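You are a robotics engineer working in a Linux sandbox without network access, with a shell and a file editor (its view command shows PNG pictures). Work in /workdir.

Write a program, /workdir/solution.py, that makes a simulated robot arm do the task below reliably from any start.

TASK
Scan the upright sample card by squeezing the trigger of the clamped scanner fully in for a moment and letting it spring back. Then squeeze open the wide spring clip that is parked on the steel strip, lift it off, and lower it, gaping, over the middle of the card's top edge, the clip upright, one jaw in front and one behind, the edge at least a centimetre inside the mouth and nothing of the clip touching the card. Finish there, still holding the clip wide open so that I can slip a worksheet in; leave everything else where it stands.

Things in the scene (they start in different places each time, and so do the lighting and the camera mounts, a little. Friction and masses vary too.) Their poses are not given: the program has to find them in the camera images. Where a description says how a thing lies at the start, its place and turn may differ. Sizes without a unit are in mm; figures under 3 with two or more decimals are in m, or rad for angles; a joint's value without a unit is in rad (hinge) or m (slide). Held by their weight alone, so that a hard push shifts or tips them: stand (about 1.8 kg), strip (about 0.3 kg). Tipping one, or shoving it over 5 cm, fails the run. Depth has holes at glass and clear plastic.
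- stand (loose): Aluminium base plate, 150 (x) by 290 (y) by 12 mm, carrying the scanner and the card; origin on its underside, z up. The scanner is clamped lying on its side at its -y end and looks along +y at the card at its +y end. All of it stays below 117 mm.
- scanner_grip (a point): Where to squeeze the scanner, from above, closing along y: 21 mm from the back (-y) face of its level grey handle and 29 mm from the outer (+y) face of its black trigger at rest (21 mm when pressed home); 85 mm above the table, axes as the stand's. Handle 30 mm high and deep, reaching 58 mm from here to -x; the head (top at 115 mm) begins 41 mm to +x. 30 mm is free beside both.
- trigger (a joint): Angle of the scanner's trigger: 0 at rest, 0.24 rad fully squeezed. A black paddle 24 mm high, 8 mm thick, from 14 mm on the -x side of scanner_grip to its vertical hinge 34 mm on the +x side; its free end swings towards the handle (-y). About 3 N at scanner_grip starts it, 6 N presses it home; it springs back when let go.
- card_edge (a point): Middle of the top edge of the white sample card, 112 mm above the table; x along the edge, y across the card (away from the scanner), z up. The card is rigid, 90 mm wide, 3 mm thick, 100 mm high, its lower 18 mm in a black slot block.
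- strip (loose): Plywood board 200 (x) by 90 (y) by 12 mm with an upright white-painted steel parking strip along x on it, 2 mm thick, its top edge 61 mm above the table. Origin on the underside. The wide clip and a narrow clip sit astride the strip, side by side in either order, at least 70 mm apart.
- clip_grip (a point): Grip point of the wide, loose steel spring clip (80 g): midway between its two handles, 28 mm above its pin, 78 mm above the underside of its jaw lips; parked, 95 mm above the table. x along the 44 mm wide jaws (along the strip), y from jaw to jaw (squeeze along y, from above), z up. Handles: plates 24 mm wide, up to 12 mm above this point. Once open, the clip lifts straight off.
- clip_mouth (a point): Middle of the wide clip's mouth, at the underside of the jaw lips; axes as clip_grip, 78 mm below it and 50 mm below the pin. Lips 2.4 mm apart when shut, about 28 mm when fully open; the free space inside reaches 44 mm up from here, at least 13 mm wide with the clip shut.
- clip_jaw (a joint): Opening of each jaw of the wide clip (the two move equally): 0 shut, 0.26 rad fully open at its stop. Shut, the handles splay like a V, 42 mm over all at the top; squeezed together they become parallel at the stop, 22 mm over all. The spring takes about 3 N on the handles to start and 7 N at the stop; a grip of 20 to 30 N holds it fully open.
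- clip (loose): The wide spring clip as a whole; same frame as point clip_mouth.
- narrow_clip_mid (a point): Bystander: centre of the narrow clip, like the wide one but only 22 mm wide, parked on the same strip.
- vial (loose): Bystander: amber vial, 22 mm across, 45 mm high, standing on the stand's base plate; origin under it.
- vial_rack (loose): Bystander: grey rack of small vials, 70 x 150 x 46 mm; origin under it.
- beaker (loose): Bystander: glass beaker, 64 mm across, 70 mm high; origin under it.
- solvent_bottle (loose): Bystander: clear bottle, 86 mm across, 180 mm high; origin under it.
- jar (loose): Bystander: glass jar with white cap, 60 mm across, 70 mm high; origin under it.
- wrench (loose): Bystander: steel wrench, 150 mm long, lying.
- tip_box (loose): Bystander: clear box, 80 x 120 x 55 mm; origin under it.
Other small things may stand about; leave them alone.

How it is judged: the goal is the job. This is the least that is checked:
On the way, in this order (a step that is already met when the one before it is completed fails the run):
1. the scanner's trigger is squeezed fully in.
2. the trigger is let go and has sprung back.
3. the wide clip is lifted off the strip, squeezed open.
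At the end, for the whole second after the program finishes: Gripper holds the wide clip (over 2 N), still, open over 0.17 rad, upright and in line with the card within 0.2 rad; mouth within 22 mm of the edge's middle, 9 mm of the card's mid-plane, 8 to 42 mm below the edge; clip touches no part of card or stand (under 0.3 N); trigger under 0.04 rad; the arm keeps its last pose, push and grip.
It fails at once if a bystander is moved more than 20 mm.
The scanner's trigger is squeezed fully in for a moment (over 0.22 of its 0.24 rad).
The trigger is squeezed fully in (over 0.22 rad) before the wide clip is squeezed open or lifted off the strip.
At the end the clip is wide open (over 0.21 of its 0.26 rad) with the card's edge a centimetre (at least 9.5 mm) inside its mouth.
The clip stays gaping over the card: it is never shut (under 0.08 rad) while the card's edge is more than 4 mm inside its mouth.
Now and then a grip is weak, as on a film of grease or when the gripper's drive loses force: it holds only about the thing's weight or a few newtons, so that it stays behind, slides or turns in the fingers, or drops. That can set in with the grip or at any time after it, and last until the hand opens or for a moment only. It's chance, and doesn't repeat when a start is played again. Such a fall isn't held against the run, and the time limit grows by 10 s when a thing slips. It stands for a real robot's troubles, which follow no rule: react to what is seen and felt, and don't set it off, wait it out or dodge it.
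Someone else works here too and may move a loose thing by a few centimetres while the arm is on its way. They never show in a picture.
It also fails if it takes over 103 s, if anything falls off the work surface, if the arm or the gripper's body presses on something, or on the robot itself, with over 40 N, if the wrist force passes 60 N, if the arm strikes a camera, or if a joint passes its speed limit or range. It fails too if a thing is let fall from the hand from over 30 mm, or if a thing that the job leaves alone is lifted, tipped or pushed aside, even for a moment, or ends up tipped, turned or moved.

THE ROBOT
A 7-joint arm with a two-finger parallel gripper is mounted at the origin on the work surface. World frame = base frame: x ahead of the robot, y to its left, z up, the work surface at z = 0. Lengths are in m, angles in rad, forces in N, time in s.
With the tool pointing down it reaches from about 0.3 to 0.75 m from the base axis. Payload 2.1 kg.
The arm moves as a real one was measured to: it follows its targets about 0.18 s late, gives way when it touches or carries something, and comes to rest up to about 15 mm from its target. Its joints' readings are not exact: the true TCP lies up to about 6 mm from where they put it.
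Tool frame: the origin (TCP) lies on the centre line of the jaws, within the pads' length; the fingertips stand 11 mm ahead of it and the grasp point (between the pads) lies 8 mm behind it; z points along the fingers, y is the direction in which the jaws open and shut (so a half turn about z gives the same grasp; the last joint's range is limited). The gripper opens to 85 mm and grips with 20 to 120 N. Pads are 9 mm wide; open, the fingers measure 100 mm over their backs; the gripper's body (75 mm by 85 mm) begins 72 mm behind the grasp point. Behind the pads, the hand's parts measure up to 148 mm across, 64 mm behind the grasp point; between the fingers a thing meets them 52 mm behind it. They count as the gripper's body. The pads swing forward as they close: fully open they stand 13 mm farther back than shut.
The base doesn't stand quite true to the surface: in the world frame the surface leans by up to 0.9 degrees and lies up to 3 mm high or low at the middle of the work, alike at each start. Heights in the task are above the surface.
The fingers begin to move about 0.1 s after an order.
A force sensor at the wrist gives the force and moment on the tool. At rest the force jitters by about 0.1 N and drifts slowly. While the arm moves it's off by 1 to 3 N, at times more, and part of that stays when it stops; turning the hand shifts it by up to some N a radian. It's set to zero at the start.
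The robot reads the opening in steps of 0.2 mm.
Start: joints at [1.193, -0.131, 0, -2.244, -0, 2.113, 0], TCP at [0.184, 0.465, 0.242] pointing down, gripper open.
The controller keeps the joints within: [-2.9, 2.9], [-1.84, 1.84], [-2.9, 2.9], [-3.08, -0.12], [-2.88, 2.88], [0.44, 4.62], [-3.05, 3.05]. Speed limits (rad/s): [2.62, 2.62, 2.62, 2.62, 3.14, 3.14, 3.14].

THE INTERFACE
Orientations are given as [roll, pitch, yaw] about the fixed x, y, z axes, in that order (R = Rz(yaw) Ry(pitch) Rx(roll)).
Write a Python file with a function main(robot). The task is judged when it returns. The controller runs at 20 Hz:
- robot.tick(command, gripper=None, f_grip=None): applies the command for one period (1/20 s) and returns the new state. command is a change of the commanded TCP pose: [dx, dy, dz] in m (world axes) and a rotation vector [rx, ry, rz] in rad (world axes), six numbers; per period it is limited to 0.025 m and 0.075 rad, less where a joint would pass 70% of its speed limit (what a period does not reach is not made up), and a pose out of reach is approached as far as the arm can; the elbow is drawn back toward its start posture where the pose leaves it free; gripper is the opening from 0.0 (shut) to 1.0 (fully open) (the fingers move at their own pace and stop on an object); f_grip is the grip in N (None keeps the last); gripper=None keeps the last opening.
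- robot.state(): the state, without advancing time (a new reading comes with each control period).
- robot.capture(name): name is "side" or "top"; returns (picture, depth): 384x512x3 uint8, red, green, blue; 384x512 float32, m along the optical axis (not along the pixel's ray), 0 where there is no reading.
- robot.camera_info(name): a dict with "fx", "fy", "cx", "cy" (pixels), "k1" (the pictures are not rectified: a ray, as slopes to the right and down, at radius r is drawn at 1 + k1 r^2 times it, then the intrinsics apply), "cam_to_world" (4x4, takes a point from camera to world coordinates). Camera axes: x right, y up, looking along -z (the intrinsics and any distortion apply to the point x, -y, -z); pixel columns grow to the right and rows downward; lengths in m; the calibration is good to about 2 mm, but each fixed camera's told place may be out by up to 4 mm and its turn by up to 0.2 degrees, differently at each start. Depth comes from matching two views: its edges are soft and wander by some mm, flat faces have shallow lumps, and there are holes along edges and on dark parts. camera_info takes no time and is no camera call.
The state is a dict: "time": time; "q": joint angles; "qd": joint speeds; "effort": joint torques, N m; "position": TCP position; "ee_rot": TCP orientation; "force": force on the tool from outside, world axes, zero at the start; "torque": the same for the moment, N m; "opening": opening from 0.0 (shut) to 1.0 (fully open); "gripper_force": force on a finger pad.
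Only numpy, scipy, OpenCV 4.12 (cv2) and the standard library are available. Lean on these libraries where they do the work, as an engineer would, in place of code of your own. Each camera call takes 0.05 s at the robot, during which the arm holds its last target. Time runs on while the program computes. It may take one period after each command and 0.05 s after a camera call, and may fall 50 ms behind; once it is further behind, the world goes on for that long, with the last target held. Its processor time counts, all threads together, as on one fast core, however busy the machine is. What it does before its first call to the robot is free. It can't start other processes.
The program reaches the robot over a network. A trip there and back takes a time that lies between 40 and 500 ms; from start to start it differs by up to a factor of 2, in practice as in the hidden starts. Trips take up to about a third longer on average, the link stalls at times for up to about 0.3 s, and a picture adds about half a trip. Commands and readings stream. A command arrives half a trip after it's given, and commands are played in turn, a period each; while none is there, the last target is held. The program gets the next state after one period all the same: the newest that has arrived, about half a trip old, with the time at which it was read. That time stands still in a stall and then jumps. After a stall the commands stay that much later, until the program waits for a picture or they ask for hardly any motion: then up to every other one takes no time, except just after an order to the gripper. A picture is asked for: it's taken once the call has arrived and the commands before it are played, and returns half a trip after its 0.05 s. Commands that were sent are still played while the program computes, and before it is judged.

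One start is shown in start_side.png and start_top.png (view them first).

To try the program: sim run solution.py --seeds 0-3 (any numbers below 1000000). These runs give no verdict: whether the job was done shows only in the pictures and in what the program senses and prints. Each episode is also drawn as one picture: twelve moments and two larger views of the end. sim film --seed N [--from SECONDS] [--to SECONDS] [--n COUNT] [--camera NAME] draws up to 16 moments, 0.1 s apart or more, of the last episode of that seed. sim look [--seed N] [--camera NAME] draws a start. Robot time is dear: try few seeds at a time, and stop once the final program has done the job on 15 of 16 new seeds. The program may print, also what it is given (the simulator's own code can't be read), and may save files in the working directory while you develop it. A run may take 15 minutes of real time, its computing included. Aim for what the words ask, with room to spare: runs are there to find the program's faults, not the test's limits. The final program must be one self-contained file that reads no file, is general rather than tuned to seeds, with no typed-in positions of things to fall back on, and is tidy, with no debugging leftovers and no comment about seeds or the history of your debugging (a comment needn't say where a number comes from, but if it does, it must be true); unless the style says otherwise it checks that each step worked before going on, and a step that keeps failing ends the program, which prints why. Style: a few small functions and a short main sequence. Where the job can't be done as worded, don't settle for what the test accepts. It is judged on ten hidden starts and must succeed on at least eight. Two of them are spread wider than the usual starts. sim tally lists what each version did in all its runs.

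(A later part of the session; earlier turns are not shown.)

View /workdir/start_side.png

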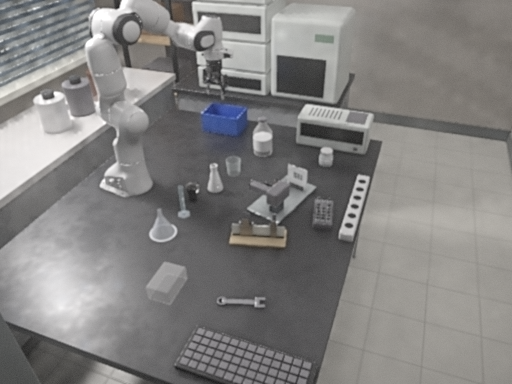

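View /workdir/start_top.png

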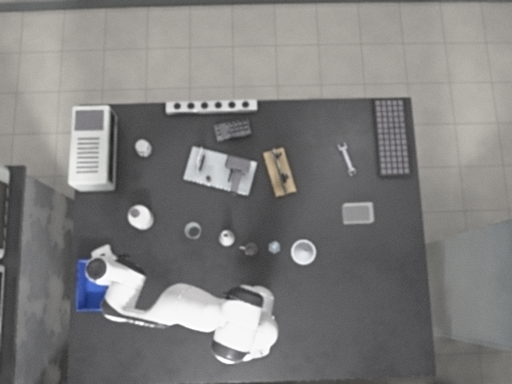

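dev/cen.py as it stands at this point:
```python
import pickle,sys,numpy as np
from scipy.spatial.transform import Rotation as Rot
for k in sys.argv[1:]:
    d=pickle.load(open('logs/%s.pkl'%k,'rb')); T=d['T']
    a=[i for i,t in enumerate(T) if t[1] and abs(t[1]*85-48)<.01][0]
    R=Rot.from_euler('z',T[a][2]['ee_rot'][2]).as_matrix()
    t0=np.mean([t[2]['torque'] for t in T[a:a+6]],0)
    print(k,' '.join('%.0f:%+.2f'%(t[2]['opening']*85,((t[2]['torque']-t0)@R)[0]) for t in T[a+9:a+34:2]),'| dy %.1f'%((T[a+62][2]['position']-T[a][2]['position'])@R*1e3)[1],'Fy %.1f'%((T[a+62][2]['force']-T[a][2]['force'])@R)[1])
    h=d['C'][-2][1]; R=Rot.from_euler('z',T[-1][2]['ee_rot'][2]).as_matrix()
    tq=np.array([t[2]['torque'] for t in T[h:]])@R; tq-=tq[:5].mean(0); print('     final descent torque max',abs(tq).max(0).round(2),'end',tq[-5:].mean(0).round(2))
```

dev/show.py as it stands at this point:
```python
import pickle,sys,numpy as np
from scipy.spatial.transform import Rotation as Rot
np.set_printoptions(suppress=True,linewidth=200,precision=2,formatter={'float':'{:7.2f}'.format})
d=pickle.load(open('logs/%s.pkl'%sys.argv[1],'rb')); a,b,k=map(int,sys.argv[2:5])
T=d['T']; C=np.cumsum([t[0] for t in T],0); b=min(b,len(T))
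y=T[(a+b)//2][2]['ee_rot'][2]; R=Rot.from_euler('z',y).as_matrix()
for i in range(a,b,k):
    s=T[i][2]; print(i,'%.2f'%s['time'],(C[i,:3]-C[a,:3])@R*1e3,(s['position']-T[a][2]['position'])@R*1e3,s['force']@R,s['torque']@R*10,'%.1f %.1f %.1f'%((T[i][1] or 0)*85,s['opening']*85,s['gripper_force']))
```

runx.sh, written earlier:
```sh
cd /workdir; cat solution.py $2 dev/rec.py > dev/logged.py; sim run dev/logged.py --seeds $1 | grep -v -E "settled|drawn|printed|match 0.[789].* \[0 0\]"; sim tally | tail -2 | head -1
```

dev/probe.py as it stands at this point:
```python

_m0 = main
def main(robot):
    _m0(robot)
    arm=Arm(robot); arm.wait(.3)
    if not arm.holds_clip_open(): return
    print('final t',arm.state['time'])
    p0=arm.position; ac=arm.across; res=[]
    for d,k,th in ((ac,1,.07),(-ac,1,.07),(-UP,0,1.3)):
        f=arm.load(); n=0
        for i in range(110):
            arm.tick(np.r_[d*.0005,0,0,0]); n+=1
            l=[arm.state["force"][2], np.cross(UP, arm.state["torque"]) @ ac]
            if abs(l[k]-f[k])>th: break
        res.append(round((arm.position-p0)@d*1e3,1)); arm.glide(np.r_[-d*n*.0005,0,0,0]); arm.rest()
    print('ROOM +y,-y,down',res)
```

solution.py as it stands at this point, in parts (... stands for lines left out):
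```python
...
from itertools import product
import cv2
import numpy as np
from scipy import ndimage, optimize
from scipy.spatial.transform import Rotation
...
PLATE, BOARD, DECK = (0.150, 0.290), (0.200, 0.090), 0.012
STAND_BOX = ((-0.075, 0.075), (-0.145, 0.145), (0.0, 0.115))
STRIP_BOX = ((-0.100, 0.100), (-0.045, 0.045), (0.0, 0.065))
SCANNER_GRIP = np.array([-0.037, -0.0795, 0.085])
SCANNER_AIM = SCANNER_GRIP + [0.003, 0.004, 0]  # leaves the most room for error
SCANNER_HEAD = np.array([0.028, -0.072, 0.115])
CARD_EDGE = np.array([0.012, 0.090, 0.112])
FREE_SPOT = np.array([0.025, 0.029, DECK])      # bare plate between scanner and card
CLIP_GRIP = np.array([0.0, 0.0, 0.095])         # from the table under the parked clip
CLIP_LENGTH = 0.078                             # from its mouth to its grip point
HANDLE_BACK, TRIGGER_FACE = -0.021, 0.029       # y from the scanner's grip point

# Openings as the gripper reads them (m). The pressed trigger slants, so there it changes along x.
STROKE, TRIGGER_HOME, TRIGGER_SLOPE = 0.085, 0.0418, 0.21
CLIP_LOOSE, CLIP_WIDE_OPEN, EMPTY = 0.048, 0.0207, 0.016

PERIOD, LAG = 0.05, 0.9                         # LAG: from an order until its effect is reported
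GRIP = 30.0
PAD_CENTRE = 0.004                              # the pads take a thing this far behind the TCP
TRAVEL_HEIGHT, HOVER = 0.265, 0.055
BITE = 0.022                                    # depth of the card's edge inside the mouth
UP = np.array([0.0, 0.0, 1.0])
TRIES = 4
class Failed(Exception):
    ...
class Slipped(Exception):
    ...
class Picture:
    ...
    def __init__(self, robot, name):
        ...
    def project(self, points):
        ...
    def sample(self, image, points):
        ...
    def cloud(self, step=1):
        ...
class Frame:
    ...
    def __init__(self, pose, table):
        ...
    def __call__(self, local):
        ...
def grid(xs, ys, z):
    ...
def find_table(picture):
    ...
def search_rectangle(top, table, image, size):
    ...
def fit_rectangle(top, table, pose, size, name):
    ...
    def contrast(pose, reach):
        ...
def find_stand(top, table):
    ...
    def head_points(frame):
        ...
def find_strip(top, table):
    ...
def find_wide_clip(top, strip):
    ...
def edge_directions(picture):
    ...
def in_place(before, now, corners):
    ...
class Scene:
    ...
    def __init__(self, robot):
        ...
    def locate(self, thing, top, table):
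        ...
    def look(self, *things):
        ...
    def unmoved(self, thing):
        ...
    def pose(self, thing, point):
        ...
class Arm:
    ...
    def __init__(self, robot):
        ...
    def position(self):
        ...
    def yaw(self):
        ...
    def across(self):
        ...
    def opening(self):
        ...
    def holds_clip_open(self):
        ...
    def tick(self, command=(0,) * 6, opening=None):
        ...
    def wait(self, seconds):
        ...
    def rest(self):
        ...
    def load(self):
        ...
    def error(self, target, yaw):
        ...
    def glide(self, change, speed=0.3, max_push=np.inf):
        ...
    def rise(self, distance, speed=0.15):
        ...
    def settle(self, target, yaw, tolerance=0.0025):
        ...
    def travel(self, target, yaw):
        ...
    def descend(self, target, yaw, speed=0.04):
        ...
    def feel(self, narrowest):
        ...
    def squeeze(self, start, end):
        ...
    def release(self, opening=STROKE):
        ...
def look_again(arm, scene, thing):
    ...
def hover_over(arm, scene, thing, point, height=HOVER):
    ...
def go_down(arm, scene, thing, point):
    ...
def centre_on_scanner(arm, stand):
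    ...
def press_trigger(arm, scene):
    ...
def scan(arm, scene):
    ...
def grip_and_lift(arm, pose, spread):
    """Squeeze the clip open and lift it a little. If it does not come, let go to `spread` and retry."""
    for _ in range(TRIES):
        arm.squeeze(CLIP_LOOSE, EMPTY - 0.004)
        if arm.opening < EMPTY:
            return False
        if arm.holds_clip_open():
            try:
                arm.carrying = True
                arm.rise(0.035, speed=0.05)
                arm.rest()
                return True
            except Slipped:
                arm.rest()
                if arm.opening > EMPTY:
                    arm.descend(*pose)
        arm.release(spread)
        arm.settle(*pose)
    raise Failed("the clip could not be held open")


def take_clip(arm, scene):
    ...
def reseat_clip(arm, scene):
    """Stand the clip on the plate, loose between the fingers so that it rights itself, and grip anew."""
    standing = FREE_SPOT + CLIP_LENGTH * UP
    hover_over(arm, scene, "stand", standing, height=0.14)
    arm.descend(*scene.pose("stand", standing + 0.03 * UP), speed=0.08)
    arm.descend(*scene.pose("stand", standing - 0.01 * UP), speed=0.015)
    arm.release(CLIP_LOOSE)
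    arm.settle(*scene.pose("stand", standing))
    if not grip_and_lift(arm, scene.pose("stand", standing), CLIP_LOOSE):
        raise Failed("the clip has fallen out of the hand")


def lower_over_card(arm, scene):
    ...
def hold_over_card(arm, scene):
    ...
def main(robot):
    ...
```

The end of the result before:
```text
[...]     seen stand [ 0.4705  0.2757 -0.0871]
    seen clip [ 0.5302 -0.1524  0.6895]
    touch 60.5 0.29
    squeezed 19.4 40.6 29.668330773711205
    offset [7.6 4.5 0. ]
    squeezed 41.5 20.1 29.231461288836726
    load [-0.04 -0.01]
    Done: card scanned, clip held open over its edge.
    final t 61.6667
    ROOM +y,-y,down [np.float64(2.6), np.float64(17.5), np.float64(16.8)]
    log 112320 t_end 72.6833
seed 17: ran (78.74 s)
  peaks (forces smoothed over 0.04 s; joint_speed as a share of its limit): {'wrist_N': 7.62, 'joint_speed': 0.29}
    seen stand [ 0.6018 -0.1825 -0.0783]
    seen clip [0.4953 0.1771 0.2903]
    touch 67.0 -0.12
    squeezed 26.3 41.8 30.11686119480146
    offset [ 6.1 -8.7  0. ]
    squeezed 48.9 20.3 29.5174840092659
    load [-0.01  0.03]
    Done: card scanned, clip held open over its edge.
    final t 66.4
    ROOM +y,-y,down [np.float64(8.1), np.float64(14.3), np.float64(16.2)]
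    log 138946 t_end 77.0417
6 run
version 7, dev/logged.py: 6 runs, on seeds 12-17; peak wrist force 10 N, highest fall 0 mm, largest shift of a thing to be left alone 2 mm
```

```bash
cd /workdir; python3 dev/cen.py 120473 134314 131326 106304 112320 138946 | grep -v final; python3 - <<'E'
import pickle,numpy as np
for k in (134314,112320):
    d=pickle.load(open('logs/%d.pkl'%k,'rb')); T=d['T']
    print(k,[(c[0],c[1]) for c in d['C']],len(T))
E
python3 - <<'E'
import pickle,numpy as np,subprocess
for k in (134314,112320):
    d=pickle.load(open('/workdir/logs/%d.pkl'%k,'rb')); a=d['C'][5][1]
    print(subprocess.run('cd /workdir; python3 dev/show.py %d %d %d 3'%(k,a+9,a+115),shell=True,capture_output=True,text=True).stdout)
E
```

```text
120473 82:-0.00 74:-0.00 53:+0.01 43:+0.00 42:+0.01 41:+0.00 39:-0.06 38:-0.11 36:-0.12 35:-0.16 33:-0.22 31:-0.25 30:-0.32 | dy -4.7 Fy -1.2
134314 85:+0.01 78:+0.00 62:+0.01 51:-0.01 44:-0.04 43:-0.04 41:-0.04 39:-0.15 37:-0.11 36:-0.07 34:-0.06 33:-0.07 31:-0.24 | dy 3.2 Fy 1.2
131326 85:-0.01 82:-0.01 73:-0.01 53:+0.01 44:-0.05 42:-0.01 41:-0.02 39:-0.06 38:-0.13 37:-0.09 34:-0.08 33:-0.13 32:-0.29 | dy -3.7 Fy -1.1
106304 74:+0.00 57:-0.01 44:-0.00 43:-0.01 41:-0.04 40:-0.04 38:-0.10 36:-0.19 35:-0.19 33:-0.12 31:-0.06 30:-0.02 28:-0.04 | dy 3.6 Fy 1.3
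112320 70:+0.01 57:-0.00 44:+0.01 43:+0.00 41:+0.07 39:+0.03 38:+0.21 36:+0.15 35:-0.22 33:-0.12 32:-0.08 30:-0.04 28:-0.33 | dy -3.7 Fy -0.8
138946 82:+0.00 70:-0.00 49:-0.01 44:-0.02 42:-0.05 41:-0.09 39:-0.09 38:-0.11 36:-0.15 34:-0.17 34:-0.13 34:-0.13 30:-0.10 | dy -0.6 Fy -0.6
134314 [('side', 0), ('top', 0), ('side', 111), ('side', 183), ('side', 474), ('side', 568), ('side', 821), ('side', 904)] 1138
112320 [('side', 0), ('top', 0), ('side', 154), ('side', 229), ('side', 576), ('side', 701), ('side', 1006), ('side', 1135)] 1366
577 33.44 [   0.00    0.00    0.00] [   0.00    0.00    0.00] [   1.88    3.15    0.02] [   0.89   -0.12   -0.97] 40.8 84.9 0.0
580 33.59 [   0.00    0.00    0.00] [   0.02    0.02    0.00] [   1.93    3.28    0.08] [   0.87   -0.16   -0.90] 38.4 69.2 0.0
583 33.72 [   0.00    0.00    0.00] [   0.02    0.01    0.01] [   1.95    3.20   -0.23] [   0.66   -0.21   -0.96] 36.0 50.5 0.0
586 33.88 [   0.00    0.00    0.00] [   0.06   -0.08    0.01] [   1.99    3.18    0.23] [   0.53    0.03   -0.92] 33.6 43.3 0.0
589 34.02 [   0.00    0.00    0.00] [   0.15   -0.18    0.02] [   1.92    3.19    1.25] [   0.33    0.10   -0.97] 31.2 40.9 1.9
592 34.15 [   0.00    0.00    0.00] [   1.08    0.07    0.38] [   1.54    3.07    6.78] [  -0.63    1.63   -0.88] 28.8 38.7 4.4
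595 34.34 [   0.00    0.00    0.00] [   1.84    0.44    1.23] [   0.86    3.07    6.25] [   0.05    1.61   -0.89] 26.4 35.6 4.6
598 34.48 [   0.00    0.00    0.00] [   2.11    0.56    1.78] [   0.74    2.30    7.00] [  -0.51    2.16   -0.86] 24.0 33.4 5.2
601 34.64 [   0.00    0.00    0.00] [   2.48    0.42    2.35] [   1.03    2.31    7.44] [  -1.59    1.43   -0.86] 21.6 30.7 6.9
604 34.79 [   0.00    0.00    0.00] [   2.93    0.08    2.96] [   0.79    2.44    7.35] [  -1.62    1.05   -0.89] 19.2 28.3 7.4
607 34.95 [   0.00    0.00    0.00] [   3.27   -0.09    3.48] [   1.34    2.34    7.28] [  -1.84    0.34   -1.00] 16.8 25.9 7.7
610 35.09 [   0.00    0.00    0.00] [   3.48   -0.15    3.80] [   1.42    2.85    7.12] [  -0.91    1.01   -0.91] 14.4 23.7 8.3
613 35.23 [   0.00    0.00    0.00] [   3.45    0.49    3.93] [   1.21    3.17    6.64] [   0.25   -0.55   -0.93] 12.8 21.8 19.5
616 35.38 [   0.00    0.00    0.00] [   3.26    1.50    3.97] [   2.07    3.56    1.96] [   2.85   -0.86   -0.90] 12.8 20.6 28.0
619 35.53 [   0.00    0.00    0.00] [   2.89    2.19    3.62] [   1.68    3.89    1.82] [   3.82   -0.85   -0.99] 12.8 20.6 28.0
622 35.68 [   0.00    0.00    0.00] [   2.62    2.61    3.32] [   1.73    4.21    1.33] [   4.57   -0.84   -1.06] 12.8 20.6 28.0
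625 35.85 [   0.00    0.00    0.00] [   2.40    2.91    3.06] [   1.95    4.48    1.23] [   5.05   -0.81   -1.01] 12.8 20.6 28.0
628 35.93 [   0.00    0.00    0.00] [   2.32    3.03    2.96] [   2.05    4.53    1.07] [   5.16   -0.79   -0.90] 12.8 20.6 28.0
631 36.15 [   0.00    0.00    0.00] [   2.16    3.23    2.75] [   2.11    4.32    1.08] [   5.10   -0.85   -1.02] 12.8 20.6 28.0
634 36.27 [   0.00    0.00    0.86] [   2.14    3.25    2.72] [   2.18    4.76    1.14] [   5.20   -0.85   -1.04] 12.8 20.6 28.0
637 36.44 [   0.00    0.00    5.13] [   2.14    3.25    2.72] [   2.00    4.51    1.17] [   5.29   -0.92   -0.96] 12.8 20.6 28.0
640 36.55 [   0.00    0.00   12.09] [   2.14    3.25    2.72] [   2.34    4.50    1.02] [   5.24   -0.90   -1.01] 12.8 20.6 28.0
643 36.73 [   0.00    0.00   20.24] [   2.14    3.25    2.72] [   2.08    4.49    0.97] [   5.30   -0.85   -1.01] 12.8 20.6 28.0
646 36.90 [   0.00    0.00   27.79] [   2.14    3.25    2.72] [   2.33    4.64    1.17] [   5.34   -0.90   -1.01] 12.8 20.6 28.0
649 37.05 [   0.00    0.00   33.09] [   2.14    3.25    2.72] [   2.25    4.46    1.01] [   5.26   -0.87   -1.00] 12.8 20.6 28.0
652 37.18 [   0.00    0.00   35.00] [   2.34    3.09    3.23] [   1.67    3.48   -0.76] [   2.26    0.12   -0.96] 12.8 20.6 28.0
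655 37.30 [   0.00    0.00   35.00] [   1.93    1.92    5.15] [   1.38    3.16   -1.27] [   0.74   -0.04   -0.92] 12.8 20.6 28.1
658 37.49 [   0.00    0.00   35.00] [   0.91    0.59   13.22] [   1.31    2.95   -1.30] [   0.58    0.06   -1.04] 12.8 20.6 28.1
661 37.62 [   0.00    0.00   35.00] [   0.29    0.47   19.03] [   1.29    3.24   -0.65] [   0.76    0.04   -0.89] 12.8 20.6 28.1
664 37.77 [   0.00    0.00   35.00] [  -0.23    0.39   23.80] [   1.52    3.24   -1.16] [   0.70   -0.01   -0.92] 12.8 20.6 28.1
667 37.95 [   0.00    0.00   35.00] [  -0.42    0.34   24.76] [   1.48    2.78   -1.27] [   0.64    0.11   -0.89] 12.8 20.6 28.1
670 38.08 [   0.00    0.00   35.00] [  -0.49    0.33   24.74] [   1.39    2.82   -1.05] [   0.76    0.11   -0.93] 12.8 20.6 28.1
673 38.21 [   0.00    0.00   40.28] [  -0.51    0.32   24.73] [   1.46    3.02   -1.06] [   0.73    0.12   -0.94] 12.8 20.6 28.1
676 38.38 [   0.00    0.00   55.31] [  -0.51    0.32   24.73] [   1.48    3.11   -1.14] [   0.69    0.03   -0.83] 12.8 20.6 28.1
679 38.54 [   0.00    0.00   77.81] [  -0.51    0.32   24.73] [   1.29    2.93   -1.02] [   0.81   -0.01   -0.88] 12.8 20.6 28.1
682 38.70 [   0.00    0.00  104.34] [  -0.54    0.31   24.72] [   1.47    3.09   -1.19] [   0.70   -0.07   -0.95] 12.8 20.6 28.1

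710 38.72 [   0.00    0.00    0.00] [   0.00    0.00    0.00] [  -1.11    1.00   -0.22] [   0.80    0.44   -0.37] 40.8 70.4 0.0
713 38.87 [   0.00    0.00    0.00] [   0.01    0.00    0.00] [  -1.11    1.09   -0.50] [   0.85    0.45   -0.43] 38.4 48.1 0.0
716 39.00 [   0.00    0.00    0.00] [   0.04    0.02    0.00] [  -1.17    0.83   -0.01] [   0.75    0.45   -0.44] 36.0 42.6 0.0
719 39.17 [   0.00    0.00    0.00] [   0.39   -0.35    0.38] [  -1.10    1.12    0.78] [   0.95    0.34   -0.50] 33.6 40.1 2.6
722 39.31 [   0.00    0.00    0.00] [   1.01   -1.03    1.03] [  -1.52    2.26    2.50] [   2.84    0.89   -0.50] 31.2 37.7 3.6
725 39.46 [   0.00    0.00    0.00] [   1.64   -1.64    1.67] [  -0.95    1.32   -0.04] [   0.55    0.73   -0.39] 28.8 35.3 3.1
728 39.62 [   0.00    0.00    0.00] [   1.62   -2.39    2.07] [  -1.19    0.86    1.48] [  -0.49    0.30   -0.47] 26.4 32.9 3.9
731 39.77 [   0.00    0.00    0.00] [   1.58   -3.04    2.47] [  -1.14    0.70    1.22] [  -0.08    0.37   -0.45] 24.0 30.5 4.1
734 39.90 [   0.00    0.00    0.00] [   1.56   -3.25    2.40] [  -0.75    0.02    1.11] [  -2.51   -0.02   -0.34] 21.6 28.3 4.6
737 40.07 [   0.00    0.00    0.00] [   1.41   -3.75    2.65] [  -0.75   -0.62    0.97] [  -3.01    0.78   -0.34] 19.2 25.9 5.5
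740 40.20 [   0.00    0.00    0.00] [   1.26   -3.90    2.68] [  -0.39   -0.24    1.22] [  -3.22   -0.01   -0.29] 16.8 24.2 6.7
743 40.36 [   0.00    0.00    0.00] [   1.26   -3.94    2.71] [  -0.78   -0.45    1.10] [  -3.58    0.34   -0.27] 14.4 23.0 7.0
746 40.48 [   0.00    0.00    0.00] [   1.19   -3.89    2.50] [  -0.40   -0.25    0.13] [  -2.65    0.26   -0.42] 12.8 21.3 15.8
749 40.65 [   0.00    0.00    0.00] [   1.00   -3.63    1.70] [  -0.58   -0.61    0.55] [  -3.27   -0.22   -0.32] 12.8 20.1 29.3
752 40.81 [   0.00    0.00    0.00] [   1.01   -3.64    1.71] [  -0.54   -0.54    0.66] [  -3.04   -0.09   -0.37] 12.8 20.1 29.2
755 40.97 [   0.00    0.00    0.00] [   1.01   -3.64    1.71] [  -0.38   -0.39    0.45] [  -3.11   -0.05   -0.31] 12.8 20.1 29.2
758 41.09 [   0.00    0.00    0.00] [   1.01   -3.64    1.71] [  -0.68   -0.42    0.69] [  -3.05   -0.03   -0.30] 12.8 20.1 29.2
761 41.26 [   0.00    0.00    0.00] [   1.01   -3.64    1.71] [  -0.73   -0.38    0.72] [  -3.00   -0.01   -0.47] 12.8 20.1 29.2
764 41.42 [   0.00    0.00    0.00] [   1.01   -3.64    1.71] [  -0.70   -0.34    0.57] [  -3.07    0.01   -0.40] 12.8 20.1 29.2
767 41.57 [   0.00    0.00    0.86] [   1.01   -3.64    1.71] [  -0.57   -0.13    0.65] [  -3.03   -0.00   -0.44] 12.8 20.1 29.2
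770 41.72 [   0.00    0.00    5.13] [   1.01   -3.64    1.71] [  -0.61   -0.17    0.73] [  -3.10   -0.02   -0.35] 12.8 20.1 29.2
773 41.83 [   0.00    0.00   12.09] [   1.01   -3.64    1.71] [  -0.76   -0.13    0.55] [  -3.02   -0.02   -0.39] 12.8 20.1 29.2
776 42.00 [   0.00    0.00   20.24] [   1.04   -3.68    1.75] [  -0.59    0.05   -0.12] [  -2.15    0.45   -0.38] 12.8 19.8 29.2
779 42.17 [   0.00    0.00   27.79] [   1.24   -3.79    1.95] [  -1.01    0.80   -0.72] [   0.04    1.18   -0.34] 12.8 19.8 29.2
782 42.29 [   0.00    0.00   33.09] [   1.96   -3.82    3.02] [  -1.44    1.46   -1.35] [   0.86    0.48   -0.33] 12.8 19.8 29.1
785 42.47 [   0.00    0.00   35.00] [   3.33   -4.53    8.54] [  -1.31    0.85   -1.57] [   0.75    0.32   -0.33] 12.8 19.8 29.1
788 42.61 [   0.00    0.00   35.00] [   3.88   -5.11   16.08] [  -0.13    0.79   -0.74] [   0.64    0.39   -0.30] 12.8 19.8 29.1
791 42.74 [   0.00    0.00   35.00] [   4.05   -5.20   22.65] [  -0.86    1.44   -0.39] [   0.87    0.37   -0.37] 12.8 19.8 29.1
794 42.92 [   0.00    0.00   35.00] [   3.94   -4.94   26.99] [  -0.95    0.85   -0.52] [   0.86    0.50   -0.43] 12.8 19.8 29.1
797 43.05 [   0.00    0.00   35.00] [   3.84   -4.80   27.25] [  -0.97    1.01   -0.79] [   0.94    0.43   -0.43] 12.8 19.8 29.1
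800 43.19 [   0.00    0.00   35.00] [   3.80   -4.74   27.22] [  -1.02    1.04   -0.91] [   0.96    0.42   -0.43] 12.8 19.8 29.1
803 43.37 [   0.00    0.00   35.00] [   3.79   -4.72   27.22] [  -1.22    1.01   -0.96] [   0.81    0.37   -0.34] 12.8 19.8 29.1
806 43.52 [   0.00    0.00   40.10] [   3.79   -4.72   27.22] [  -0.98    0.87   -1.02] [   0.92    0.41   -0.42] 12.8 19.8 29.1
809 43.66 [   0.00    0.00   54.68] [   3.79   -4.72   27.22] [  -1.01    0.95   -1.06] [   0.90    0.36   -0.50] 12.8 19.8 29.1
812 43.77 [   0.00    0.00   76.69] [   3.79   -4.72   27.22] [  -1.11    1.04   -1.06] [   0.89    0.43   -0.35] 12.8 19.8 29.1
815 43.94 [   0.00    0.00  103.04] [   3.73   -4.61   28.11] [  -1.10    0.99   -1.71] [   0.94    0.35   -0.35] 12.8 19.8 29.1
```

```bash
cd /workdir; cat > dev/x1.py <<'E'

def main(robot):
    arm, scene = Arm(robot), Scene(robot)
    scene.look("stand", "clip"); scan(arm, scene)
    pt=CARD_EDGE-0.005*UP
    arm.tick(opening=.03)
    hover_over(arm,scene,"stand",pt); go_down(arm,scene,"stand",pt)
    tg,yaw=scene.pose("stand",pt); print('before',((arm.position-tg)@arm.across*1e3).round(1))
    for o in np.r_[np.arange(.022,0,-.0004),np.zeros(25)]: arm.tick(opening=o)
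    print('CARD AT',((arm.position-tg)@arm.across*1e3).round(1),arm.opening,arm.state['gripper_force'])
E
sh dev/runx.sh 13,16 dev/x1.py
```

```text
seed 13: stopped at 42.38 s: the program stopped with an error, or used up its computing time (42.38 s, 0.06 s of it while the program computed)
  peaks (forces smoothed over 0.04 s; joint_speed as a share of its limit): {'wrist_N': 19.59, 'joint_speed': 0.3}
    Traceback (most recent call last):
      File "/workdir/dev/logged.py", line 563, in main
        try: _main(r)
             ~~~~~^^^
      File "/workdir/dev/logged.py", line 544, in main
        hover_over(arm,scene,"stand",pt); go_down(arm,scene,"stand",pt)
        ~~~~~~~~~~^^^^^^^^^^^^^^^^^^^^^^
      File "/workdir/dev/logged.py", line 394, in hover_over
        look_again(arm, scene, thing)
        ~~~~~~~~~~^^^^^^^^^^^^^^^^^^^
      File "/workdir/dev/logged.py", line 383, in look_again
        scene.look(thing)
        ~~~~~~~~~~^^^^^^^
      File "/workdir/dev/logged.py", line 227, in look
        self.frames[thing], self.corners[thing] = self.locate(thing, top, table)
                                                  ~~~~~~~~~~~^^^^^^^^^^^^^^^^^^^
      File "/workdir/dev/logged.py", line 216, in locate
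        stand = find_stand(top, table)
      File "/workdir/dev/logged.py", line 155, in find_stand
        frame = fit_rectangle(top, table, rough, PLATE, "stand")
      File "/workdir/dev/logged.py", line 149, in fit_rectangle
        raise Failed(f"the {name} is not clearly seen")
    program.Failed: the stand is not clearly seen
    seen stand [ 0.4737  0.2088 -0.1381]
    seen clip [ 0.4801 -0.1318 -0.5638]
    touch 56.8 -0.9
    squeezed 19.9 41.8 29.98043304633029
    offset [ 3.8 -1.4  0. ]
    match 0.1 [  6 -12]
    log 134314 t_end 42.15
seed 16: stopped at 39.35 s: the program stopped with an error, or used up its computing time (39.35 s)
  peaks (forces smoothed over 0.04 s; joint_speed as a share of its limit): {'wrist_N': 19.48, 'joint_speed': 0.36}
    Traceback (most recent call last):
      File "/workdir/dev/logged.py", line 563, in main
        try: _main(r)
             ~~~~~^^^
      File "/workdir/dev/logged.py", line 544, in main
        hover_over(arm,scene,"stand",pt); go_down(arm,scene,"stand",pt)
        ~~~~~~~~~~^^^^^^^^^^^^^^^^^^^^^^
      File "/workdir/dev/logged.py", line 394, in hover_over
        look_again(arm, scene, thing)
        ~~~~~~~~~~^^^^^^^^^^^^^^^^^^^
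      File "/workdir/dev/logged.py", line 383, in look_again
        scene.look(thing)
        ~~~~~~~~~~^^^^^^^
      File "/workdir/dev/logged.py", line 227, in look
        self.frames[thing], self.corners[thing] = self.locate(thing, top, table)
                                                  ~~~~~~~~~~~^^^^^^^^^^^^^^^^^^^
      File "/workdir/dev/logged.py", line 216, in locate
        stand = find_stand(top, table)
      File "/workdir/dev/logged.py", line 163, in find_stand
        raise Failed("no scanner is seen on the stand")
    program.Failed: no scanner is seen on the stand
    seen stand [ 0.4705  0.2757 -0.0871]
    seen clip [ 0.5302 -0.1524  0.6895]
    touch 60.5 0.24
    squeezed 19.3 40.6 29.68577764928341
    offset [7.6 4.5 0. ]
    match 0.14 [14 -8]
    log 112320 t_end 39.2083
2 run
version 8, dev/logged.py: 2 runs, on seeds 13,16; peak wrist force 20 N, highest fall 25 mm, largest shift of a thing to be left alone 497 mm
```

```bash
cd /workdir; sed -i 's/    arm.tick(opening=.03)/    arm.rise(.08); arm.rest(); arm.tick(opening=.03)/' dev/x1.py; sh dev/runx.sh 13,16 dev/x1.py
```

```text
seed 13: ran (42.78 s, 0.12 s of it while the program computed)
  peaks (forces smoothed over 0.04 s; joint_speed as a share of its limit): {'wrist_N': 8.66, 'joint_speed': 0.3}
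    seen stand [ 0.4737  0.2088 -0.1381]
    seen clip [ 0.4801 -0.1318 -0.5638]
    touch 57.1 -0.89
    squeezed 19.8 41.8 29.980250925800647
    offset [ 3.9 -1.3  0. ]
    before -1.9
    CARD AT -3.7 0.000967447306791569 28.785236809635535
    log 134314 t_end 41.0
seed 16: ran (40.98 s)
  peaks (forces smoothed over 0.04 s; joint_speed as a share of its limit): {'wrist_N': 10.25, 'joint_speed': 0.35}
    seen stand [ 0.4705  0.2757 -0.0871]
    seen clip [ 0.5302 -0.1524  0.6895]
    touch 60.5 0.24
    squeezed 19.3 40.6 29.68577764928341
    offset [7.6 4.5 0. ]
    before -1.7
    CARD AT -3.1 0.0012093091334894614 29.656583661889044
    log 112320 t_end 39.375
2 run
version 9, dev/logged.py: 2 runs, on seeds 13,16; peak wrist force 10 N, highest fall 0 mm, largest shift of a thing to be left alone 2 mm
```

```bash
cd /workdir; python3 - <<'E'
s=open('solution.py').read()
s=s.replace('''        arm.squeeze(CLIP_LOOSE, EMPTY - 0.004)
        if arm.opening < EMPTY:
''','''        arm.squeeze(CLIP_LOOSE, CLIP_AJAR)
        arm.rise(0.014)
        arm.wait(0.3)
        arm.squeeze(CLIP_AJAR, EMPTY - 0.004)
        if arm.opening < EMPTY:
''').replace("arm.rise(0.035, speed=0.05)","arm.rise(0.025, speed=0.05)")
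s=s.replace("CLIP_LOOSE, CLIP_WIDE_OPEN, EMPTY = 0.048, 0.0207, 0.016","CLIP_LOOSE, CLIP_AJAR, CLIP_WIDE_OPEN, EMPTY = 0.048, 0.037, 0.0205, 0.016")
s=s.replace("0.085, 0.0418, 0.21","0.085, 0.0414, 0.21")
open('solution.py','w').write(s)
E
cat > dev/probe.py <<'E'

_m0 = main
_S = Scene
_G = []
class Scene(_S):
    def __init__(s, r): _S.__init__(s, r); _G.append(s)
def _room(arm, dirs):
    tg=_G[0].pose('stand',CARD_EDGE + (CLIP_LENGTH - BITE) * UP)[0]; ac=arm.across; res=[]
    for d,k,th in ((ac,1,.07),(-ac,1,.07),(-UP,0,1.3))[:dirs]:
        f=arm.load(); n=0
        for i in range(110):
            arm.tick(np.r_[d*.0005,0,0,0]); n+=1
            l=[arm.state["force"][2], np.cross(UP, arm.state["torque"]) @ ac]
            if abs(l[k]-f[k])>th: break
        res.append(float(round((arm.position-tg)@d*1e3,1))); arm.glide(np.r_[-d*n*.0005,0,0,0]); arm.rest()
    print('ROOM +y,-y,down',res,'centre %.1f'%((res[0]-res[1])/2),'opening %.1f'%(arm.opening*1e3))
def main(robot):
    global GRIP
    _m0(robot)
    arm=Arm(robot); arm.wait(.3)
    if not arm.holds_clip_open(): return
    print('final t',arm.state['time'],'y err %.1f'%((arm.position-_G[0].pose('stand',CARD_EDGE)[0])@arm.across*1e3))
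    _room(arm,3)
    if HARD:
        GRIP=100.; arm.tick(opening=0); arm.wait(1.5); print('hard',arm.opening,arm.state['gripper_force']); GRIP=30.; arm.wait(1.2); _room(arm,2)
HARD=True
E
sh dev/runx.sh 12-14,16 dev/probe.py
```

```text
seed 12: ran (81.07 s)
  peaks (forces smoothed over 0.04 s; joint_speed as a share of its limit): {'wrist_N': 4.71, 'joint_speed': 0.25}
    seen stand [ 0.5616  0.1893 -0.1891]
    seen clip [ 0.6012 -0.1595 -0.1176]
    touch 63.1 -0.78
    squeezed 22.2 41.8 30.022709257900715
    offset [ 1.3 -5.4  0. ]
    squeezed 35.8 37.7 3.6312475358136
    squeezed 39.0 20.6 28.766718603510526
    load [-0.05 -0.01]
    Done: card scanned, clip held open over its edge.
    final t 57.875 y err 0.9
    ROOM +y,-y,down [11.0, 9.2, 17.2] centre 0.9 opening 20.3
    hard 0.014753571428571427 97.30215174495243
    ROOM +y,-y,down [9.1, 11.7] centre -1.3 opening 14.8
    log 120473 t_end 79.3667
seed 13: ran (76.35 s, 0.06 s of it while the program computed)
  peaks (forces smoothed over 0.04 s; joint_speed as a share of its limit): {'wrist_N': 8.69, 'joint_speed': 0.18}
    seen stand [ 0.4737  0.2088 -0.1381]
    seen clip [ 0.4801 -0.1318 -0.5638]
    touch 56.8 -0.9
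    squeezed 19.9 41.8 29.98043304633029
    offset [ 1.9 -1.4  0. ]
    squeezed 34.6 37.7 3.917944655566572
    squeezed 37.9 19.8 28.801610001637528
    load [-0.33  0.  ]
    Done: card scanned, clip held open over its edge.
    final t 53.1167 y err -1.3
    ROOM +y,-y,down [13.6, 4.9, 15.6] centre 4.3 opening 19.8
    hard 0.012818676814988291 98.09197122696787
    ROOM +y,-y,down [12.6, 6.5] centre 3.0 opening 12.8
    log 134314 t_end 74.5583
seed 14: ran (74.59 s)
  peaks (forces smoothed over 0.04 s; joint_speed as a share of its limit): {'wrist_N': 8.13, 'joint_speed': 0.33}
    seen stand [0.4638 0.126  0.2192]
    seen clip [ 0.6027 -0.1173  0.1206]
    touch 61.7 -0.34
    squeezed 21.1 40.9 29.483872217824683
    offset [ 4.7 -5.5  0. ]
    squeezed 34.7 37.7 3.6593655323760412
    squeezed 38.0 20.1 28.591330939088948
    load [-0.2   0.01]
    Done: card scanned, clip held open over its edge.
    final t 52.0417 y err 0.0
    ROOM +y,-y,down [13.8, 6.4, 16.6] centre 3.7 opening 19.8
    hard 0.013544262295081969 97.57322705117986
    ROOM +y,-y,down [10.6, 7.3] centre 1.6 opening 13.5
    log 131326 t_end 72.7833
seed 16: ran (82.75 s, 0.07 s of it while the program computed)
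  peaks (forces smoothed over 0.04 s; joint_speed as a share of its limit): {'wrist_N': 10.32, 'joint_speed': 0.48}
    seen stand [ 0.4705  0.2757 -0.0871]
    seen clip [ 0.5302 -0.1524  0.6895]
    touch 60.5 0.29
    squeezed 19.4 40.6 29.716623052954674
    offset [5.7 4.5 0. ]
    squeezed 39.9 37.7 3.1276927306316793
    squeezed 43.2 19.6 30.231401533028475
    load [-0.08 -0.01]
    Done: card scanned, clip held open over its edge.
    final t 63.025 y err 0.9
    ROOM +y,-y,down [4.8, 15.6, 17.1] centre -5.4 opening 19.6
    hard 0.014269847775175645 98.31969195278361
    ROOM +y,-y,down [3.5, -3.9] centre 3.7 opening 14.3
    log 112320 t_end 81.1083
4 run
version 10, dev/logged.py: 4 runs, on seeds 12-14,16; peak wrist force 10 N, highest fall 0 mm, largest shift of a thing to be left alone 2 mm
```

```bash
cd /workdir; python3 - <<'E'
s=open('solution.py').read()
s=s.replace('''CLIP_GRIP = np.array([0.0, 0.0, 0.095])         # from the table under the parked clip
CLIP_LENGTH = 0.078                             # from its mouth to its grip point
''','''CLIP_LENGTH = 0.078                             # from its mouth to its grip point
CREEP = 0.008                                   # the pads end this much higher on the clip than they start
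CLIP_AIM = np.array([0, 0, 0.095 - CREEP])      # from the table under the parked clip
''').replace("CLIP_GRIP","CLIP_AIM").replace("FREE_SPOT + CLIP_LENGTH * UP","FREE_SPOT + (CLIP_LENGTH - CREEP) * UP")
open('solution.py','w').write(s)
E
sed -i 's/HARD=True/HARD=False/' dev/probe.py; sh dev/runx.sh 13-16 dev/probe.py | grep -v -E "seen|peaks"
```

```text
seed 13: ran (67.62 s, 0.06 s of it while the program computed)
    touch 56.8 -0.9
    squeezed 19.9 41.8 29.98043304633029
    offset [ 1.9 -1.4  0. ]
    squeezed 34.7 37.7 3.918592335783231
    squeezed 38.0 21.0 28.248777730332222
    load [-0.33  0.01]
    Done: card scanned, clip held open over its edge.
    final t 53.3417 y err -1.3
    ROOM +y,-y,down [14.7, 6.8, 23.1] centre 3.9 opening 20.6
    log 134314 t_end 65.8083
seed 14: ran (65.99 s, 0.07 s of it while the program computed)
    touch 61.9 -0.33
    squeezed 21.1 40.9 29.48020763630666
    offset [ 4.7 -5.5  0. ]
    squeezed 34.9 37.7 3.6676988793363945
    squeezed 38.1 20.8 28.417425913066836
    load [-0.3   0.02]
    Done: card scanned, clip held open over its edge.
    final t 52.3 y err -0.2
    ROOM +y,-y,down [13.5, 8.0, 24.0] centre 2.8 opening 20.3
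    log 131326 t_end 64.2
seed 15: ran (77.68 s, 0.11 s of it while the program computed)
    touch 61.7 -0.26
    squeezed 26.3 41.4 30.050741155391734
    offset [ 6.5 -5.9  0. ]
    squeezed 46.5 37.7 3.110835598781705
    squeezed 49.7 19.8 30.025973174433602
    load [-0.05 -0.02]
    Done: card scanned, clip held open over its edge.
    final t 64.6417 y err 0.6
    ROOM +y,-y,down [8.4, 14.4, 24.4] centre -3.0 opening 19.8
    log 106304 t_end 76.0167
seed 16: ran (76.78 s)
    touch 60.5 0.24
    squeezed 19.3 40.6 29.68577764928341
    offset [5.7 4.5 0. ]
    squeezed 39.9 37.7 3.1377885513938963
    squeezed 43.2 20.1 29.413499236106873
    load [ 0.01 -0.02]
    Done: card scanned, clip held open over its edge.
    final t 63.0583 y err 0.9
    ROOM +y,-y,down [5.4, 16.6, 25.2] centre -5.6 opening 20.1
    log 112320 t_end 75.1417
4 run
version 11, dev/logged.py: 4 runs, on seeds 13-16; peak wrist force 10 N, highest fall 0 mm, largest shift of a thing to be left alone 2 mm
```

```bash
cd /workdir; python3 - <<'E'
import pickle,numpy as np
from scipy.spatial.transform import Rotation as Rot
for k in (134314,112320,131326):
    d=pickle.load(open('/workdir/logs/%d.pkl'%k,'rb')); T=d['T']; a=d['C'][-1][1]
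    R=Rot.from_euler('z',T[a][2]['ee_rot'][2]).as_matrix(); t0=np.mean([t[2]['torque'] for t in T[a:a+8]],0)
    print(k,' '.join('%.1f:%+.2f'%(((t[2]['position']-T[a][2]['position'])@R)[1]*1e3,((t[2]['torque']-t0)@R)[0]) for t in T[a+24:a+200:2]))
    a=d['C'][5][1]; R=Rot.from_euler('z',T[a][2]['ee_rot'][2]).as_matrix(); t0=np.mean([t[2]['torque'] for t in T[a:a+8]],0)
    print('  pick',' '.join('%.0f:%+.0f(%.1f)'%(t[2]['opening']*85,((t[2]['torque']-t0)@R)[0]*1e3,((t[2]['position']-T[a][2]['position'])@R)[1]*1e3) for t in T[a+8:a+30]+T[a+30:a+120:5]))
E
```

```text
134314 -0.1:-0.01 -0.1:-0.00 0.1:+0.00 0.6:+0.00 1.3:+0.01 1.9:+0.00 2.4:+0.01 2.9:+0.01 3.7:+0.00 4.3:-0.00 5.0:-0.01 5.6:+0.01 6.2:-0.00 6.9:+0.01 7.4:-0.00 8.2:-0.00 9.2:+0.00 10.2:+0.00 11.2:-0.00 12.2:+0.01 13.1:-0.00 13.8:+0.00 15.2:-0.00 16.1:-0.45 16.1:-0.47 16.3:-0.62 16.5:-0.85 16.7:-0.99 16.9:-1.11 16.8:-0.95 15.2:+0.04 12.1:+0.02 9.4:-0.01 7.0:-0.04 5.6:+0.01 5.6:+0.01 5.6:+0.01 5.6:+0.01 5.6:+0.00 5.6:-0.00 5.6:+0.00 5.6:+0.00 5.6:+0.01 5.6:+0.01 5.5:+0.01 5.4:+0.01 5.0:+0.01 4.6:+0.02 3.6:+0.01 2.7:+0.01 1.8:+0.01 0.8:+0.01 -0.1:+0.01 -1.2:+0.01 -2.2:+0.02 -3.3:+0.03 -4.0:+0.02 -5.1:+0.02 -5.9:+0.24 -6.2:+0.33 -6.4:+0.44 -6.7:+0.57 -7.3:+0.47 -8.2:+0.58 -8.3:+0.61 -8.0:+0.38 -6.4:-0.00 -4.1:+0.03 -2.6:+0.03 -2.2:+0.03 -2.2:+0.01 -2.2:+0.01 -2.2:+0.02 -2.2:+0.01 -2.2:+0.01 -2.2:+0.00 -2.2:+0.01 -2.2:+0.01 -2.2:+0.01 -2.2:+0.00 -2.2:+0.01 -2.2:+0.00 -2.2:+0.01 -2.2:+0.01 -2.2:+0.00 -2.2:+0.01 -2.0:+0.01 -1.9:+0.01
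  pick 85:+2(0.0) 85:-1(0.0) 84:+3(0.0) 77:+2(0.0) 69:-6(0.0) 66:+0(0.0) 58:+3(0.0) 48:-9(0.0) 45:-92(-0.0) 44:-8(-0.0) 43:-40(-0.0) 43:-31(-0.1) 42:-32(-0.1) 41:-47(-0.1) 40:-164(-0.1) 39:-167(-0.0) 38:-160(0.2) 38:-108(0.2) 38:-86(0.2) 38:-100(0.3) 38:-106(0.3) 38:-100(0.3) 38:-97(0.3) 38:-110(0.3) 38:-104(0.3) 38:-117(0.3) 38:-7(0.5) 38:-5(0.9) 36:-13(0.9) 32:-18(0.9) 28:+2(0.9) 24:+36(1.2) 21:+49(1.3) 21:+57(1.3) 21:+52(1.3) 21:+52(1.3) 21:+53(1.3) 21:+49(1.3) 21:+47(1.3) 21:-6(0.9)
112320 0.1:-0.00 0.5:-0.00 1.3:-0.00 2.1:+0.00 3.4:+0.00 4.5:-0.34 4.6:-0.35 4.7:-0.59 4.8:-0.66 4.9:-0.78 4.9:-0.63 4.4:-0.03 3.8:+0.02 3.2:+0.01 2.9:+0.01 2.9:+0.03 2.9:+0.02 2.9:+0.02 2.9:+0.01 2.9:+0.02 2.9:+0.02 2.9:+0.02 2.9:+0.03 2.9:+0.02 2.9:+0.02 2.8:+0.02 2.4:+0.02 1.9:+0.01 1.4:+0.01 0.8:+0.01 0.4:+0.00 -0.1:+0.01 -0.6:+0.03 -1.0:+0.02 -1.5:+0.02 -1.9:+0.01 -2.4:+0.01 -2.9:+0.02 -3.5:+0.03 -4.1:+0.01 -5.0:+0.02 -5.8:+0.01 -6.6:+0.01 -7.2:+0.01 -8.4:+0.03 -9.4:+0.01 -10.4:+0.02 -11.6:+0.02 -12.7:+0.03 -13.7:+0.04 -14.8:+0.03 -15.9:+0.03 -17.0:+0.03 -17.6:+0.29 -17.7:+0.37 -17.9:+0.47 -18.0:+0.57 -18.1:+0.54 -18.0:+0.33 -16.3:-0.06 -11.3:-0.01 -4.9:+0.05 -1.3:+0.04 -0.5:+0.01 -0.4:-0.03 -0.3:-0.03 -0.3:-0.02 -0.3:-0.01 -0.3:-0.00 -0.2:+0.01 -0.2:-0.00 -0.2:-0.00 -0.2:-0.00 -0.3:-0.01 -0.4:-0.01 -0.5:-0.01 -0.7:+0.00 -0.8:-0.00 -1.0:+0.01 -1.2:-0.00 -1.3:+0.00 -1.3:+0.01 -1.2:+0.00 -1.1:-0.00 -0.9:-0.01 -0.8:+0.01 -0.7:+0.00 -0.6:+0.01
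  pick 78:-14(-0.0) 70:-4(-0.0) 63:-2(-0.0) 57:-1(-0.0) 48:-4(-0.0) 44:-9(-0.0) 43:+19(-0.0) 43:-4(-0.0) 42:+11(-0.0) 41:+74(-0.1) 40:+36(-0.4) 39:+56(-0.7) 38:+161(-0.9) 38:+226(-1.1) 38:+88(-1.3) 38:+75(-1.3) 38:+83(-1.3) 38:+75(-1.3) 38:+83(-1.3) 38:+86(-1.3) 38:+83(-1.3) 38:+87(-1.3) 38:+84(-1.3) 38:+77(-1.3) 38:+77(-1.3) 38:+19(-1.5) 38:+192(-2.9) 37:+41(-3.0) 33:+24(-3.8) 29:+24(-3.9) 25:+24(-3.9) 22:+56(-3.9) 20:+13(-3.9) 20:+17(-3.9) 20:+17(-3.9) 20:+17(-3.9) 20:+13(-3.9) 20:+19(-3.9) 20:+14(-4.2) 20:+10(-4.7)
131326 -0.0:+0.00 -0.0:-0.00 0.2:-0.01 0.8:-0.00 1.7:-0.00 2.8:+0.01 3.4:+0.01 4.5:+0.00 5.3:-0.00 6.3:-0.00 7.1:+0.00 7.7:-0.00 8.8:+0.01 9.5:+0.00 10.6:-0.01 11.6:+0.00 12.4:+0.01 13.3:+0.01 13.9:-0.24 14.0:-0.25 14.2:-0.35 14.4:-0.48 14.5:-0.58 14.7:-0.66 14.8:-0.68 14.2:-0.07 12.5:+0.06 6.9:-0.01 3.2:-0.04 2.0:-0.02 1.9:+0.02 1.9:+0.02 1.9:+0.02 1.9:+0.01 1.9:+0.01 1.9:+0.01 1.9:+0.01 1.9:+0.01 1.9:+0.01 1.9:+0.01 1.9:+0.02 1.6:+0.02 1.3:+0.01 0.8:+0.02 -0.4:+0.01 -1.1:+0.02 -1.8:+0.03 -3.1:+0.02 -4.0:+0.03 -5.1:+0.02 -6.0:+0.01 -6.7:+0.02 -7.3:+0.02 -8.2:+0.30 -8.4:+0.40 -8.7:+0.57 -9.1:+0.57 -9.8:+0.66 -10.0:+0.67 -10.7:+0.87 -10.6:+0.82 -9.1:-0.01 -6.2:+0.02 -3.2:+0.05 -2.0:+0.04 -2.0:+0.02 -2.0:+0.02 -2.0:+0.02 -2.0:+0.02 -2.0:+0.02 -2.0:+0.03 -2.0:+0.01 -2.0:+0.01 -2.0:+0.01 -2.0:+0.01 -2.0:+0.01 -2.0:+0.02 -1.9:+0.02 -1.9:+0.01 -1.9:+0.02 -1.9:+0.01 -1.9:+0.01 -1.9:+0.02 -1.9:+0.03 -1.9:+0.02 -1.8:+0.02 -1.8:+0.02 -1.8:+0.02
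  pick 85:-7(0.0) 85:-6(0.0) 85:-2(0.0) 82:-12(0.0) 74:-6(0.0) 67:-6(0.0) 62:-3(0.0) 54:-2(0.0) 45:-19(0.0) 44:-34(-0.0) 43:-54(-0.0) 42:-12(-0.1) 42:-19(-0.1) 41:-28(-0.1) 40:-72(-0.2) 40:-72(-0.2) 38:-70(-0.9) 38:-87(-1.2) 38:-22(-1.3) 38:-8(-1.4) 38:-31(-1.3) 38:-61(-1.2) 38:-69(-1.2) 38:-58(-1.2) 38:-71(-1.2) 38:-66(-1.2) 38:-59(-1.0) 38:-0(-0.4) 36:+11(-0.5) 32:-4(-0.5) 28:+14(-0.5) 24:+5(-0.5) 21:+35(-0.5) 21:+15(-0.4) 21:+6(-0.4) 21:+15(-0.4) 21:+11(-0.4) 21:+11(-0.4) 21:+11(-0.4) 21:+2(-0.5)
```

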